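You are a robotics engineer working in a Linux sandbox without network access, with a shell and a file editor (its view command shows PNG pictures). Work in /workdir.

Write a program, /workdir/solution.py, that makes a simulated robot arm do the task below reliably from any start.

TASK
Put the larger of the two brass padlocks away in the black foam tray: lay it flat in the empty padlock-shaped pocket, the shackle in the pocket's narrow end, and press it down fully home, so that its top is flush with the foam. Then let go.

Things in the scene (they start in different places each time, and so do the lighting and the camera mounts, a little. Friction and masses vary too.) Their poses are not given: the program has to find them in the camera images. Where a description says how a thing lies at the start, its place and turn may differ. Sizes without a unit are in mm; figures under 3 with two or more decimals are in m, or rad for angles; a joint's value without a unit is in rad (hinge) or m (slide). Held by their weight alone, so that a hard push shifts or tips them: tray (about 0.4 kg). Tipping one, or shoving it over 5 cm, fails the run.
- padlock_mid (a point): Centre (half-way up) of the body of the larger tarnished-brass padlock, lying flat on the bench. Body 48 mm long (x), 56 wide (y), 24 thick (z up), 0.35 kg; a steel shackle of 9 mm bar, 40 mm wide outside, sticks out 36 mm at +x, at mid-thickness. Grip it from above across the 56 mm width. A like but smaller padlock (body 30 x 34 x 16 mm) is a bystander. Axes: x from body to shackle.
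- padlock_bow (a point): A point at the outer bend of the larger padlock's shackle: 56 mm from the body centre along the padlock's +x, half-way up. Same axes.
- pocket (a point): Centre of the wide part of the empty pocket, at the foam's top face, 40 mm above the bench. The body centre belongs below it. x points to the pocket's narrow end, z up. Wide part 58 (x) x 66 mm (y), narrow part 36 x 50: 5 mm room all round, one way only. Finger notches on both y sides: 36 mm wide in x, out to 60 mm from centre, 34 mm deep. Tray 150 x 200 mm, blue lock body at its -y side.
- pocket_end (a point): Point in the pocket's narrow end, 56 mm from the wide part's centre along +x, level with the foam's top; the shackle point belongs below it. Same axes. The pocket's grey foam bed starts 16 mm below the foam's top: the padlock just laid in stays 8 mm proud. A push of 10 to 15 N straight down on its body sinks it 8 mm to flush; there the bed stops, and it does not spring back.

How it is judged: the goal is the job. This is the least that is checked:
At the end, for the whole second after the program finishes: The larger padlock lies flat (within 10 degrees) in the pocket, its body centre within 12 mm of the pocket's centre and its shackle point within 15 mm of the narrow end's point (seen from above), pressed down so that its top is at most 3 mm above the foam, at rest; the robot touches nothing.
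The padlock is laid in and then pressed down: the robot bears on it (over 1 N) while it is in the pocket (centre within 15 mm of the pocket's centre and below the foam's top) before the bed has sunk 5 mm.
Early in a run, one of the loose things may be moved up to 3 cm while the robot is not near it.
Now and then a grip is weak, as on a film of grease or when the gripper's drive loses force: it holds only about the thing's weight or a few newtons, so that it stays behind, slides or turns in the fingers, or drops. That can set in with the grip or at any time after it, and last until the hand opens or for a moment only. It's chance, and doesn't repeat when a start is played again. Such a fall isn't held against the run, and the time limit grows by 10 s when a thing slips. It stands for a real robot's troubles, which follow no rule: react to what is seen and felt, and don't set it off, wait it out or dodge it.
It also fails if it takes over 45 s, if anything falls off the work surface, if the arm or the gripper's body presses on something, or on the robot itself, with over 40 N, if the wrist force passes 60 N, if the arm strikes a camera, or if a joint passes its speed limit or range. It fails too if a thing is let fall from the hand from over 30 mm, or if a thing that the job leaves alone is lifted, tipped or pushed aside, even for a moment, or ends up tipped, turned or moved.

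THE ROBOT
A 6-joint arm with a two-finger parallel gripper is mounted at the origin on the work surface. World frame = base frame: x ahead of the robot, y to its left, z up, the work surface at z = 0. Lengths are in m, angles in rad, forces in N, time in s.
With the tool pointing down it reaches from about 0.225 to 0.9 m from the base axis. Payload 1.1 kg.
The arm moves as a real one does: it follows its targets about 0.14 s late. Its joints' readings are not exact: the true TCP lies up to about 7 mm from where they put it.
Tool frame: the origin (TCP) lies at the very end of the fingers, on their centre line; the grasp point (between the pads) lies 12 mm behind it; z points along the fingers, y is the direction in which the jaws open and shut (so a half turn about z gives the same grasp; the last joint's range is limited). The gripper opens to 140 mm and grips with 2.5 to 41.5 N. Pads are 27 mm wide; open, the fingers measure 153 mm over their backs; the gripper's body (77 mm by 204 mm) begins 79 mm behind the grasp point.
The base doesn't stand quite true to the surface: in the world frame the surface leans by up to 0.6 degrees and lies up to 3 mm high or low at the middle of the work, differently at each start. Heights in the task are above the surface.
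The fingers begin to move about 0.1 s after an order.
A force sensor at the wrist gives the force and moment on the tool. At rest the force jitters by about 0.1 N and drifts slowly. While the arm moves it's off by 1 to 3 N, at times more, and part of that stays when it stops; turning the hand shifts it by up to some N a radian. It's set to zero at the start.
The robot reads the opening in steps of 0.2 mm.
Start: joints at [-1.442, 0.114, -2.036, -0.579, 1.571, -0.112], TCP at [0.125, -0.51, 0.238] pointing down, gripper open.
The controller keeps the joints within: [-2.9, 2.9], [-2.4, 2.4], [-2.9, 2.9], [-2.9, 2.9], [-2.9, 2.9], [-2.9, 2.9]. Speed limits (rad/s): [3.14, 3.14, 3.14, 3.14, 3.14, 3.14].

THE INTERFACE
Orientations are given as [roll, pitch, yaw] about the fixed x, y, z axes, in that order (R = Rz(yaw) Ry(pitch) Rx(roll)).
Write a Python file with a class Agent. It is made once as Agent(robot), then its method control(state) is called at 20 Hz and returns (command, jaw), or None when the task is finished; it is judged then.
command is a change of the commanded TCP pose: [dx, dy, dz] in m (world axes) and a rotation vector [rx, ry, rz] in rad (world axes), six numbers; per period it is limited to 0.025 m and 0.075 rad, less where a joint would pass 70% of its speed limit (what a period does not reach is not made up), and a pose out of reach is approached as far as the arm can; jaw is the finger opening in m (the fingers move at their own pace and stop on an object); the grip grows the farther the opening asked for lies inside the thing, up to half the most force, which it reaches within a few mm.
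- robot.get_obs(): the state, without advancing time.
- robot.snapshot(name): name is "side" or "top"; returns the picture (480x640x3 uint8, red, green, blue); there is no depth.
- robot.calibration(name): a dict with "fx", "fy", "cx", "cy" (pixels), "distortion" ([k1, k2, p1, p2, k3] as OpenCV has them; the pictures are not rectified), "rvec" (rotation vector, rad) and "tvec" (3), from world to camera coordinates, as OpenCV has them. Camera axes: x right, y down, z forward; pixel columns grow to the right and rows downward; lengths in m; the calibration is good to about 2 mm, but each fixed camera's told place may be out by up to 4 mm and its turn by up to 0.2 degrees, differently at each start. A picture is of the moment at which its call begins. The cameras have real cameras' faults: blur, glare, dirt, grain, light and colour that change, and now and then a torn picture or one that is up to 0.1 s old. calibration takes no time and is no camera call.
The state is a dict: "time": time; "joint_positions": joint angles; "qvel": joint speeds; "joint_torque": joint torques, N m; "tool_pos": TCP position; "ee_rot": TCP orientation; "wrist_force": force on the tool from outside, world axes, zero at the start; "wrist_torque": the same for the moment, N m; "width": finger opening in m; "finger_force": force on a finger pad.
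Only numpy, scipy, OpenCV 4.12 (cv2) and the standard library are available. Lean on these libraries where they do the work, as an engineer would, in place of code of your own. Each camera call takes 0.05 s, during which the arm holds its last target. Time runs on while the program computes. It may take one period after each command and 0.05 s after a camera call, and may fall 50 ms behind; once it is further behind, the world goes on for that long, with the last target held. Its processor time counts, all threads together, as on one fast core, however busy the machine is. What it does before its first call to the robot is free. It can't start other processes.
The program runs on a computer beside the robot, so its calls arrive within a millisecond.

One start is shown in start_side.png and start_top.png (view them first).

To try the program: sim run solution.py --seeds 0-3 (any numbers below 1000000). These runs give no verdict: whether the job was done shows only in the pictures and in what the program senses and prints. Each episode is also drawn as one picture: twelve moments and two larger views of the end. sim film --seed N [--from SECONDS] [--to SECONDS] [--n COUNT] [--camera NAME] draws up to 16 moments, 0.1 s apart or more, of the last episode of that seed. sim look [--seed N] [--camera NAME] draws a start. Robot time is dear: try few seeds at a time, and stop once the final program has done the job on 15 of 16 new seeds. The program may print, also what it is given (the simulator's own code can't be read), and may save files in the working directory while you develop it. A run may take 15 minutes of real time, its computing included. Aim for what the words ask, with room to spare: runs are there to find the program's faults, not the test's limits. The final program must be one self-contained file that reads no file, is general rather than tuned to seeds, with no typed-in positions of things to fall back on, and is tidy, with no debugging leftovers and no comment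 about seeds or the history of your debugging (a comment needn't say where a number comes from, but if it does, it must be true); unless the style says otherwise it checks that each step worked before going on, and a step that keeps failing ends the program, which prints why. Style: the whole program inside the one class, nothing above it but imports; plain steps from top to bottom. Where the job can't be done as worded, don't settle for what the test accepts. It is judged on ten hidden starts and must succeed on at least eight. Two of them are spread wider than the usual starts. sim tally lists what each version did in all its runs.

View /workdir/start_side.png

View /workdir/start_top.png

```bash
cd /workdir; ls -la; sim --help; sim run --help; sim look --help; sim film --help; nproc; python3 -c "import cv2,scipy;print(cv2.__version__,scipy.__version__)"
```

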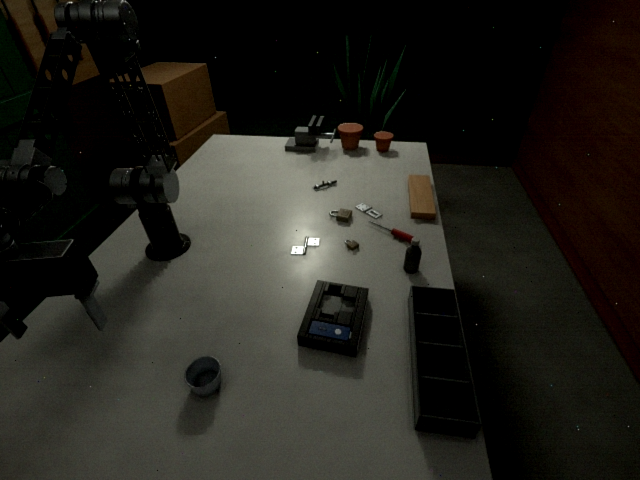

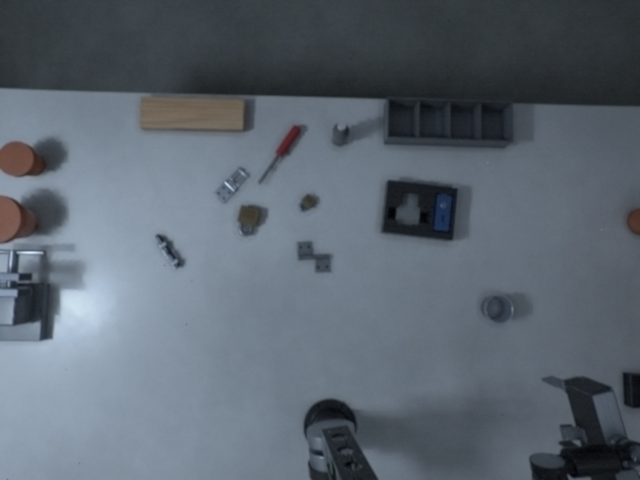

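```text
total 588
drwxr-xr-x  3 agent agent   4096 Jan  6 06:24 .
drwxr-xr-x 23 root  root    4096 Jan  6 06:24 ..
drwxr-xr-x  2 agent agent   4096 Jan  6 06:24 pics
-rw-r--r--  1 agent agent 313774 Jan  1  1970 start_side.png
-rw-r--r--  1 agent agent 274382 Jan  1  1970 start_top.png
usage: sim [-h] {run,look,film,tally} ...

positional arguments:
  {run,look,film,tally}

options:
  -h, --help            show this help message and exit
usage: sim run [-h] [--seeds SEEDS] [--film] program

positional arguments:
  program

options:
  -h, --help     show this help message and exit
  --seeds SEEDS
  --film
usage: sim look [-h] [--seed SEED] [--camera CAMERA]

options:
  -h, --help       show this help message and exit
  --seed SEED
  --camera CAMERA
usage: sim film [-h] [--seed SEED] [--from START] [--to STOP] [--n N]
                [--camera CAMERA]

options:
  -h, --help       show this help message and exit
  --seed SEED
  --from START
  --to STOP
  --n N
  --camera CAMERA
4
4.12.0 1.16.1
```

```bash
cd /workdir; mkdir -p d; cat > grab.py <<'E'
import numpy as np, cv2, pickle, os, time
class Agent:
    def __init__(s, robot):
        s.r=robot
    def control(s, st):
        r=s.r
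        d={'st':st,'cal':{n:r.calibration(n) for n in('top','side')}}
        d['im']={n:[r.snapshot(n) for i in range(5)] for n in('top','side')}
        print(d['st'],d['cal'])
        pickle.dump(d,open('/workdir/d/g%d.pkl'%time.time_ns(),'wb'))
        return None
E
time sim run grab.py --seeds 0-1; ls d pics; sim look --seed 2; sim tally
```

```text
seed 0: ran (1.8 s)
  peaks (forces smoothed over 0.04 s; joint_speed as a share of its limit): {'wrist_N': 0.02, 'joint_speed': 0.0}
  printed:
    {'time': 0.0, 'joint_positions': array([-1.4420004 ,  0.1144741 , -2.03697993, -0.57776069,  1.57080532,
           -0.11200407]), 'qvel': array([ 1.47471139e-03, -7.16883877e-04, -2.59731293e-03, -1.58545184e-03,
           -2.03123080e-03, -4.59690128e-05]), 'joint_torque': array([-1.97745073e-02, -1.27679417e+01,  1.02334504e+01, -2.14901717e+00,
           -8.25090447e-03,  2.51530060e-03]), 'tool_pos': array([ 0.125103  , -0.50906762,  0.23737446]), 'ee_rot': array([-3.14125992e+00,  2.87785392e-03, -1.32999587e+00]), 'wrist_force': array([0., 0., 0.]), 'wrist_torque': array([-6.94845687e-05, -9.77670080e-04,  5.91402799e-04]), 'finger_force': 0.0, 'width': 0.13959} {'top': {'fx': 422.91999999999996, 'fy': 422.91999999999996, 'cx': 319.5, 'cy': 239.5, 'distortion': array([-0.05,  0.06,  0.  ,  0.  ,  0.  ]), 'rvec': array([ 2.19308505, -2.1662897 ,  0.07494786]), 'tvec': array([0.0313019 , 0.53172382, 1.17861091])}, 'side': {'fx': 351.73333333333335, 'fy': 351.73333333333335, 'cx': 324.14000000000004, 'cy': 235.19333333333336, 'distortion': array([0., 0., 0., 0., 0.]), 'rvec': array([ 2.20848508,  0.16391413, -0.09559632]), 'tvec': array([-0.52869031,  0.02793312,  1.23174957])}}
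seed 1: ran (1.8 s)
  peaks (forces smoothed over 0.04 s; joint_speed as a share of its limit): {'wrist_N': 0.03, 'joint_speed': 0.0}
  printed:
    {'time': 0.0, 'joint_positions': array([-1.44200599,  0.11448199, -2.03573201, -0.57775879,  1.57079972,
           -0.11199873]), 'qvel': array([-0.00040396,  0.00064769, -0.00187405, -0.00022286,  0.00260413,
            0.00219998]), 'joint_torque': array([ 1.13392030e-01, -1.28654435e+01,  1.11235818e+01, -2.14559497e+00,
            7.08024367e-03,  6.10459493e-03]), 'tool_pos': array([ 0.1251696 , -0.50961466,  0.23795821]), 'ee_rot': array([-3.14140387e+00,  1.64811133e-03, -1.33000710e+00]), 'wrist_force': array([0., 0., 0.]), 'wrist_torque': array([0.01133175, 0.00755407, 0.00426993]), 'finger_force': 0.0, 'width': 0.13959} {'top': {'fx': 422.91999999999996, 'fy': 422.91999999999996, 'cx': 319.5, 'cy': 239.5, 'distortion': array([-0.05,  0.06,  0.  ,  0.  ,  0.  ]), 'rvec': array([ 2.21531777, -2.18147314,  0.10574897]), 'tvec': array([0.01785631, 0.53550675, 1.16338468])}, 'side': {'fx': 351.73333333333335, 'fy': 351.73333333333335, 'cx': 324.14000000000004, 'cy': 235.19333333333336, 'distortion': array([0., 0., 0., 0., 0.]), 'rvec': array([ 2.19244777,  0.20063993, -0.12159857]), 'tvec': array([-0.51220259,  0.03195648,  1.2476706 ])}}
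2 run
d:
g1799216670447948305.pkl
g1799216671400281442.pkl

pics:
picture: /workdir/pics/look_1.png
version 1, grab.py: 2 runs, on seeds 0-1; peak wrist force 0 N, highest fall 0 mm, largest shift of a thing to be left alone 0 mm
The program as it stands hasn't run.

real	0m9.426s
user	0m0.032s
sys	0m0.020s
```

```bash
cd /workdir; for s in 3 4 5 6 7 8 9 10 11 12 13; do sim look --seed $s --camera top; done; python3 -c "
import cv2,glob
for f in sorted(glob.glob('pics/*')): print(f,cv2.imread(f).shape)"; ls pics
```

View /workdir/pics/look_1.png

```text
picture: /workdir/pics/look_2.png
picture: /workdir/pics/look_3.png
picture: /workdir/pics/look_4.png
picture: /workdir/pics/look_5.png
picture: /workdir/pics/look_6.png
picture: /workdir/pics/look_7.png
picture: /workdir/pics/look_8.png
picture: /workdir/pics/look_9.png
picture: /workdir/pics/look_10.png
picture: /workdir/pics/look_11.png
picture: /workdir/pics/look_12.png
pics/look_1.png (480, 640, 3)
pics/look_10.png (480, 640, 3)
pics/look_11.png (480, 640, 3)
pics/look_12.png (480, 640, 3)
pics/look_2.png (480, 640, 3)
pics/look_3.png (480, 640, 3)
pics/look_4.png (480, 640, 3)
pics/look_5.png (480, 640, 3)
pics/look_6.png (480, 640, 3)
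pics/look_7.png (480, 640, 3)
pics/look_8.png (480, 640, 3)
pics/look_9.png (480, 640, 3)
look_1.png
look_10.png
look_11.png
look_12.png
look_2.png
look_3.png
look_4.png
look_5.png
look_6.png
look_7.png
look_8.png
look_9.png
```

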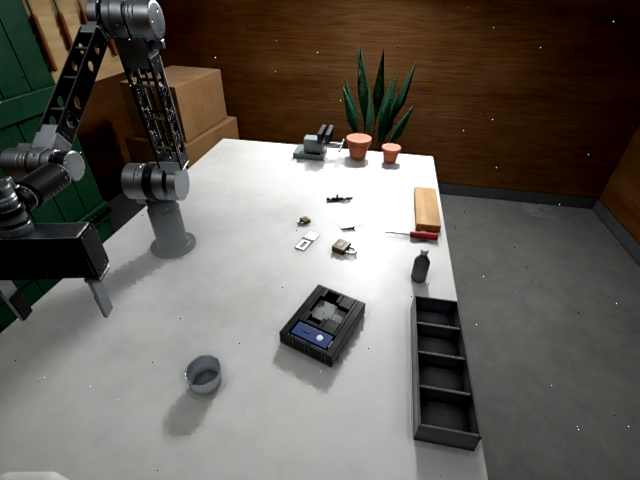

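```bash
cd /workdir; cat > m.py <<'E'
import cv2,numpy as np,pickle,glob
ims=[cv2.imread(f'pics/look_{i}.png') for i in range(2,13)]+[cv2.imread('start_top.png')]
c=[cv2.resize(i[90:340,130:530],None,fx=1.5,fy=1.5,interpolation=cv2.INTER_CUBIC) for i in ims]
cv2.imwrite('m.png',np.vstack([np.hstack(c[i:i+3]) for i in range(0,12,3)]))
rows=[]
for f in sorted(glob.glob('d/g*.pkl')):
    d=pickle.load(open(f,'rb'))
    t=np.mean(d['im']['top'],0)[150:290,210:480,::-1]; s=np.mean(d['im']['side'],0)[190:370,260:420,::-1]
    rows.append(np.hstack([cv2.resize(t,(1080,560),interpolation=cv2.INTER_CUBIC),cv2.resize(s,(498,560),interpolation=cv2.INTER_CUBIC)]))
    for n in d['cal']:
        c=d['cal'][n];R=cv2.Rodrigues(c['rvec'])[0];print(n,-R.T@c['tvec'])
cv2.imwrite('m2.png',np.clip(np.vstack(rows)*1.4,0,255))
E
python3 m.py
```

View /workdir/m.png

View /workdir/m2.png

```text
top [0.44099949 0.02925026 1.21552358]
side [ 0.67767144 -0.8766043   0.75486888]
top [0.45252759 0.05659192 1.19689865]
side [ 0.70019211 -0.87433366  0.75188183]
[ WARN:0@0.532] global loadsave.cpp:1063 imwrite_ Unsupported depth image for selected encoder is fallbacked to CV_8U.
```

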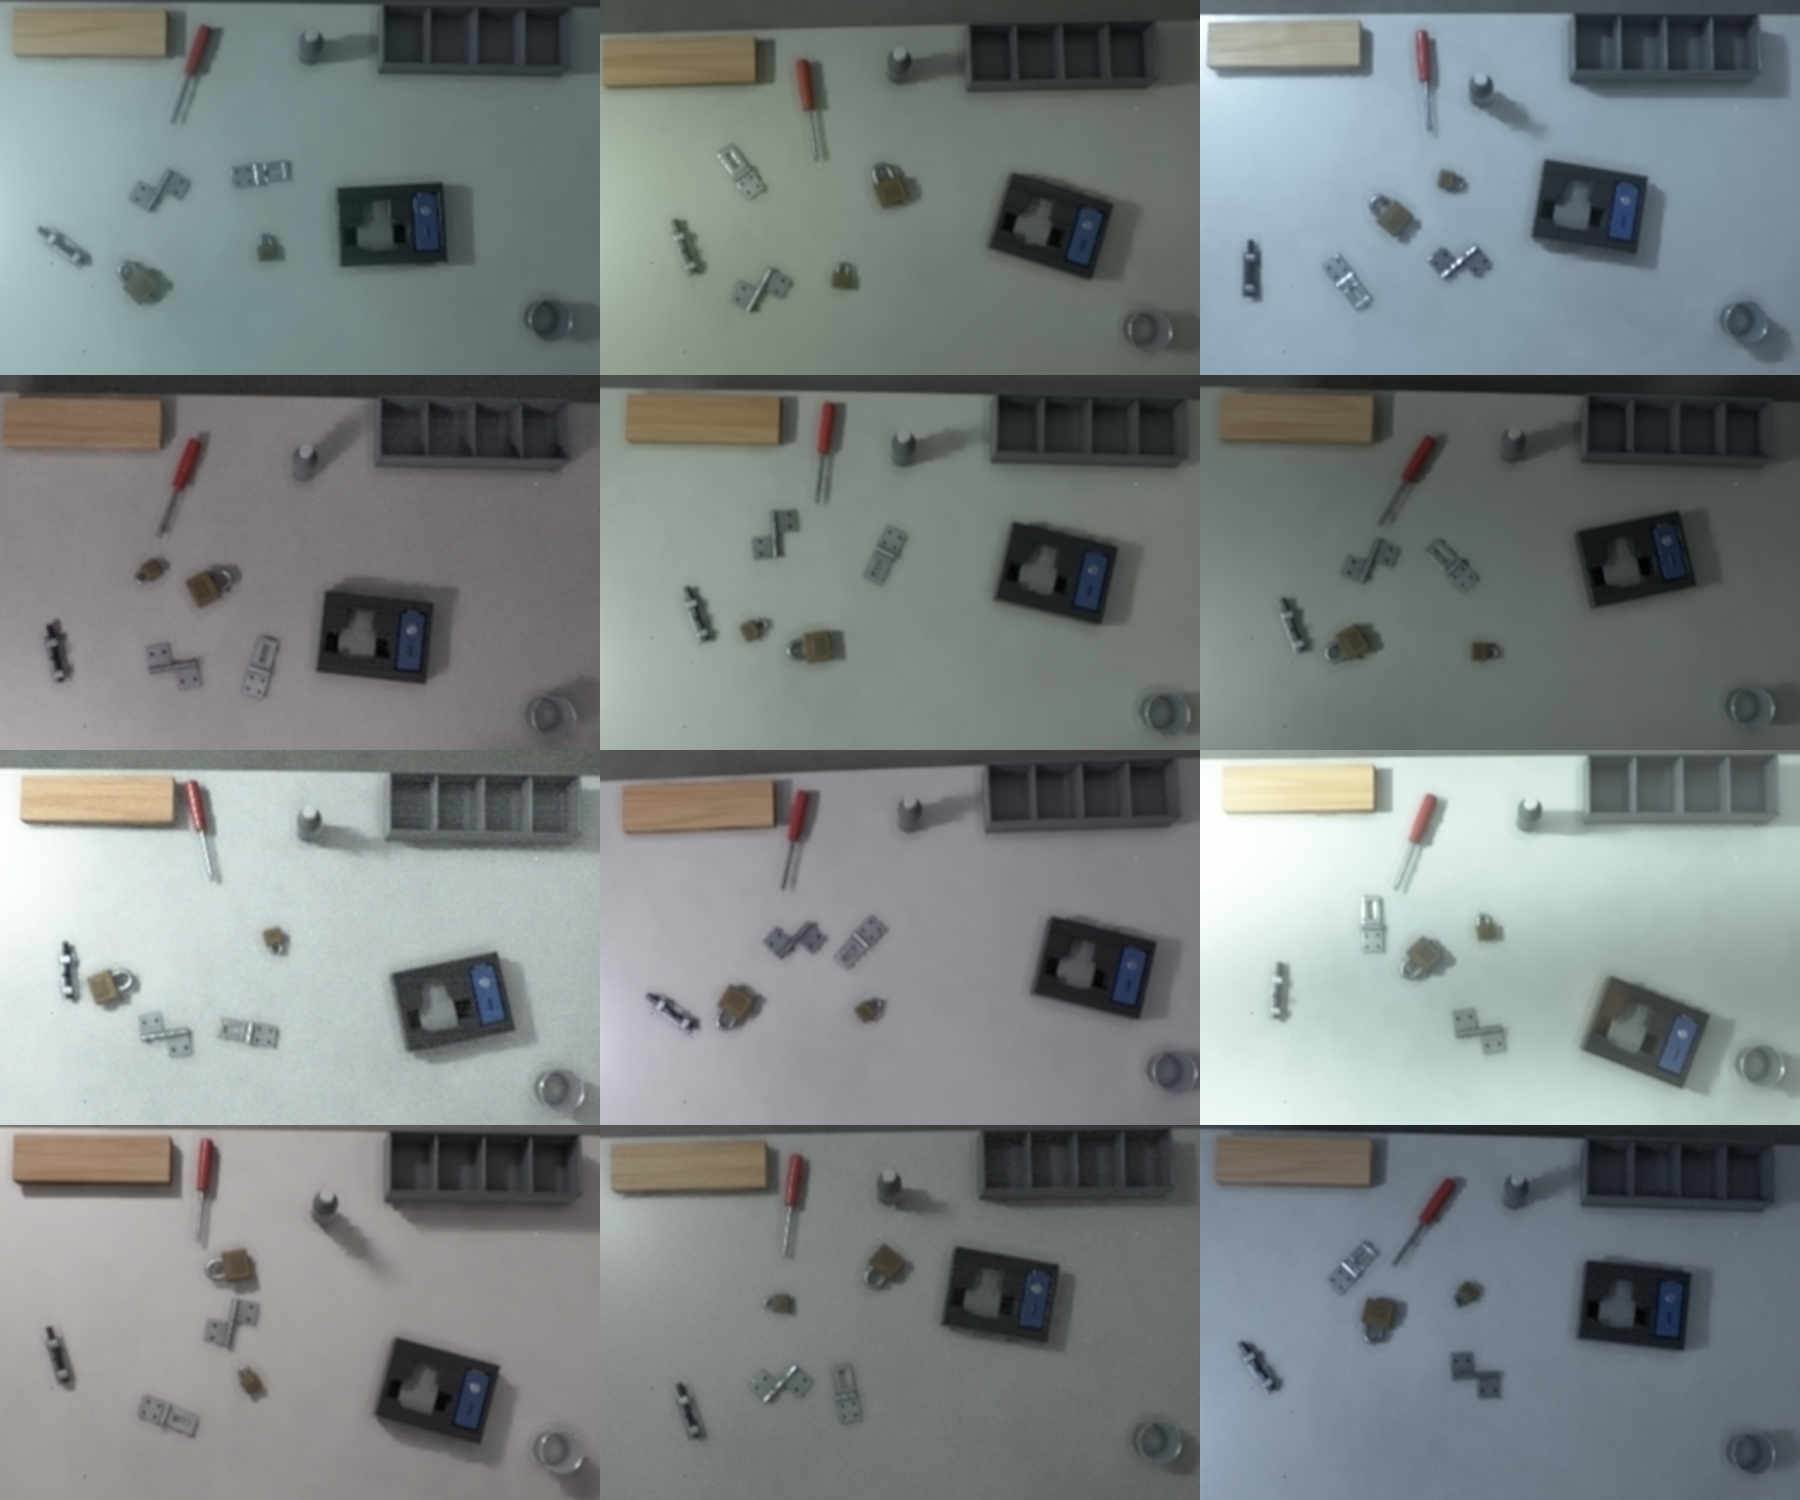

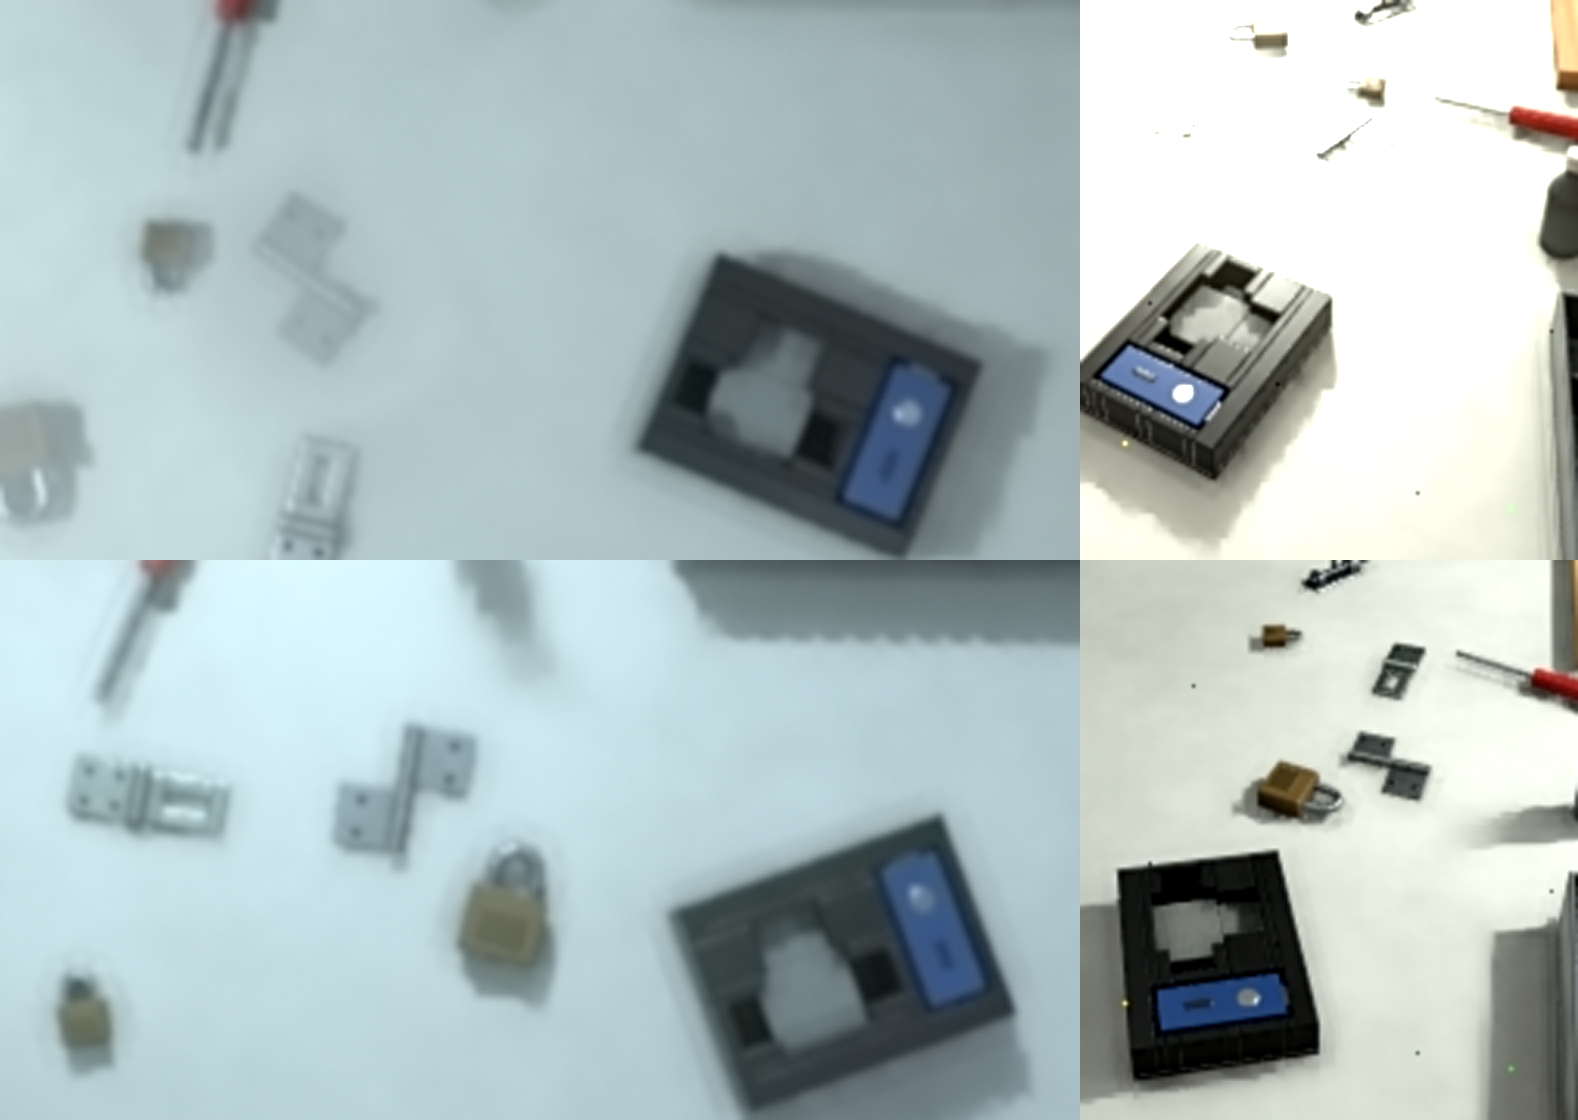

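```bash
cd /workdir; mkdir -p L; for s in $(seq 100 159); do for c in top side; do f=$(sim look --seed $s --camera $c | sed 's/picture: //'); mv $f L/${c}_$s.png; done; done; ls L | wc -l
cat > ex1.py <<'E'
import numpy as np, cv2, pickle, time
from scipy.spatial.transform import Rotation as Ro
class Agent:
    def __init__(s, robot):
        s.r=robot; s.g=s.run(); s.log=[]; s.shots=[]; s.jaw=0.14
    def control(s, st):
        s.st=st; s.log.append(st)
        return next(s.g,None)
    def move(s,p,yaw,pitch=0,v=0.3,settle=8):
        R=Ro.from_euler('y',pitch)*Ro.from_euler('xyz',[np.pi,0,yaw]); p=np.array(p)
        dp=p-s.p; dr=(R*s.R.inv()).as_rotvec()
        n=int(max(np.linalg.norm(dp)/v,np.linalg.norm(dr)/0.9,0.3)*20)+1
        u=np.diff((1-np.cos(np.linspace(0,np.pi,n+1)))/2)
        for k in u: yield np.r_[dp*k,dr*k],s.jaw
        s.p,s.R=p,R
        for k in range(settle): yield np.zeros(6),s.jaw
    def shot(s):
        st=s.r.get_obs()
        print(round(st['time'],2),np.round((st['tool_pos']-s.p)*1000,1),np.round(st['ee_rot'],3),np.round(st['joint_positions'],2),np.round(st['wrist_force'],2),np.round(st['wrist_torque'],3))
        s.shots.append((st,{n:[s.r.snapshot(n) for i in range(2)] for n in('top','side')}))
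    def run(s):
        s.p=s.st['tool_pos'].copy(); s.R=Ro.from_euler('xyz',s.st['ee_rot'])
        s.shot(); s.jaw=0.09
        for p,y,pi in [((.52,-.25,.15),0,0),((.52,-.25,.07),0,0),((.52,-.25,.1),0,-.7),((.52,-.25,.1),1.57,0),((.45,.25,.09),1.57,0),((.45,.25,.07),0,0),((.45,.25,.07),-1.0,0),((.55,.05,.12),-2,0),((.35,-.1,.07),0,0)]:
            yield from s.move(p,y,pi); s.shot()
        s.jaw=0
        yield from s.move((.35,-.1,.02),0,settle=20); s.shot()
        f0=s.st['wrist_force'][2]
        for i in range(80):
            yield np.array([0,0,-.0005,0,0,0]),0
            s.p[2]-=.0005
            print('%.1f %.1f %.2f'%(s.p[2]*1e3,s.st['tool_pos'][2]*1e3,s.st['wrist_force'][2]-f0),end=' | ')
            if s.st['wrist_force'][2]-f0>12: break
        for i in range(10):
            yield np.zeros(6),0
            print('%.1f %.1f %.2f'%(s.p[2]*1e3,s.st['tool_pos'][2]*1e3,s.st['wrist_force'][2]-f0),end=' | ')
        s.shot()
        pickle.dump(dict(log=s.log,shots=s.shots,cal={n:s.r.calibration(n) for n in('top','side')}),open('/workdir/d/ex1.pkl','wb'))
E
sim run ex1.py --seeds 1
python3 -c "
import pickle,cv2,numpy as np
d=pickle.load(open('d/ex1.pkl','rb'))
for n,sl in (('top',np.s_[100:400,120:520]),('side',np.s_[80:380,130:530])):
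  c=[cv2.resize(s[1][n][0][sl][...,::-1],None,fx=1.5,fy=1.5,interpolation=cv2.INTER_CUBIC) for s in d['shots']]
  cv2.imwrite(n+'.png',np.vstack([np.hstack(c[i:i+3]) for i in range(0,12,3)]))
"
```

View /workdir/top.png

View /workdir/side.png

```text
120
seed 1: ran (23.76 s, 0.11 s of it while the program computed)
  peaks (forces smoothed over 0.04 s; joint_speed as a share of its limit): {'wrist_N': 28.65, 'joint_speed': 0.63}
  printed:
    0.0 [0. 0. 0.] [-3.141e+00  2.000e-03 -1.330e+00] [-1.44  0.11 -2.04 -0.58  1.57 -0.11] [0. 0. 0.] [0.011 0.008 0.004]
    2.25 [-0.4 -0.6  0.9] [ 3.141e+00 -2.000e-03 -1.000e-03] [-0.55  0.36 -2.01 -0.8   1.57 -0.55] [ 0.22  0.62 -0.08] [ 0.012 -0.003  0.009]
    3.2 [ 0.8 -0.7  1.5] [ 3.14e+00 -3.00e-03  0.00e+00] [-0.55  0.52 -2.06 -1.01  1.57 -0.55] [ 0.53  0.88 -0.07] [ 0.017 -0.008  0.005]
    4.6 [0.7 0.1 1.5] [ 3.139e+00 -7.030e-01  3.000e-03] [-0.73  0.71 -2.36 -2.06  2.01 -0.6 ] [0.16 0.61 0.11] [0.012 0.457 0.014]
    7.1 [-0.2 -0.4  0.4] [ 3.141e+00 -2.000e-03  1.569e+00] [-0.55  0.46 -2.04 -0.93  1.57 -2.12] [-0.51  0.93 -0.04] [0.036 0.011 0.009]
    9.4 [-0.  -0.6  0.6] [ 3.141e+00 -2.000e-03  1.569e+00] [ 0.39  0.38 -2.22 -1.04  1.57 -1.18] [-0.47  0.92 -0.12] [0.039 0.009 0.024]
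    11.75 [ 0.2 -0.2  0.6] [ 3.141e+00 -2.000e-03  0.000e+00] [ 0.39  0.43 -2.23 -1.1   1.57  0.39] [0.38 0.81 0.15] [ 0.021 -0.008  0.023]
    13.5 [-0.3 -0.4  0.3] [ 3.141e+00 -1.000e-03 -1.000e+00] [ 0.39  0.43 -2.23 -1.1   1.57  1.39] [0.1  0.18 0.19] [ 0.023 -0.006 -0.012]
    15.25 [-0.3  0.3  0.4] [ 3.141e+00 -2.000e-03 -1.999e+00] [-0.01  0.37 -2.1  -0.9   1.57  1.98] [-0.28  0.04 -0.18] [0.021 0.014 0.006]
    18.1 [ 0.2 -0.2  0.6] [ 3.141e+00 -2.000e-03  0.000e+00] [-0.44  0.24 -2.63 -1.3   1.57 -0.44] [0.56 0.76 0.1 ] [ 0.021 -0.023  0.008]
    19.65 [ 0.1 -0.3  0.7] [ 3.141e+00 -2.000e-03 -0.000e+00] [-0.44  0.48 -2.65 -1.56  1.57 -0.44] [0.27 0.54 0.  ] [ 0.011 -0.017  0.006]
    19.5 20.5 -0.17 | 19.0 20.5 0.13 | 18.5 20.3 0.10 | 18.0 19.9 0.09 | 17.5 19.4 -0.39 | 17.0 18.8 0.13 | 16.5 18.3 0.48 | 16.0 17.8 0.14 | 15.5 17.3 -0.31 | 15.0 16.7 -0.03 | 14.5 16.3 -0.13 | 14.0 15.8 -0.46 | 13.5 15.3 -0.06 | 13.0 14.8 0.09 | 12.5 14.3 -0.09 | 12.0 13.8 -0.12 | 11.5 13.3 0.44 | 11.0 12.8 -0.09 | 10.5 12.3 0.00 | 10.0 11.8 0.06 | 9.5 11.3 -0.10 | 9.0 10.8 -0.15 | 8.5 10.3 0.22 | 8.0 9.8 0.15 | 7.5 9.3 0.15 | 7.0 8.8 -0.39 | 6.5 8.3 -0.18 | 6.0 7.8 -0.17 | 5.5 7.3 0.13 | 5.0 6.8 0.05 | 4.5 6.3 0.14 | 4.0 5.8 0.30 | 3.5 5.3 0.12 | 3.0 4.8 0.31 | 2.5 4.3 0.00 | 2.0 4.1 18.73 | 2.0 4.1 21.70 | 2.0 4.0 26.06 | 2.0 4.0 27.41 | 2.0 4.0 27.21 | 2.0 4.0 27.07 | 2.0 4.0 26.73 | 2.0 4.0 26.94 | 2.0 4.0 26.68 | 2.0 4.0 26.73 | 2.0 4.0 26.90 | 22.15 [-0.2 -0.2  2. ] [ 3.139 -0.006 -0.   ] [-0.44  0.56 -2.66 -1.65  1.57 -0.44] [-9.04  4.88 26.9 ] [0.915 2.102 0.008]
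seed 1 drawn, picture: /workdir/pics/film_3_1.png
1 run
```

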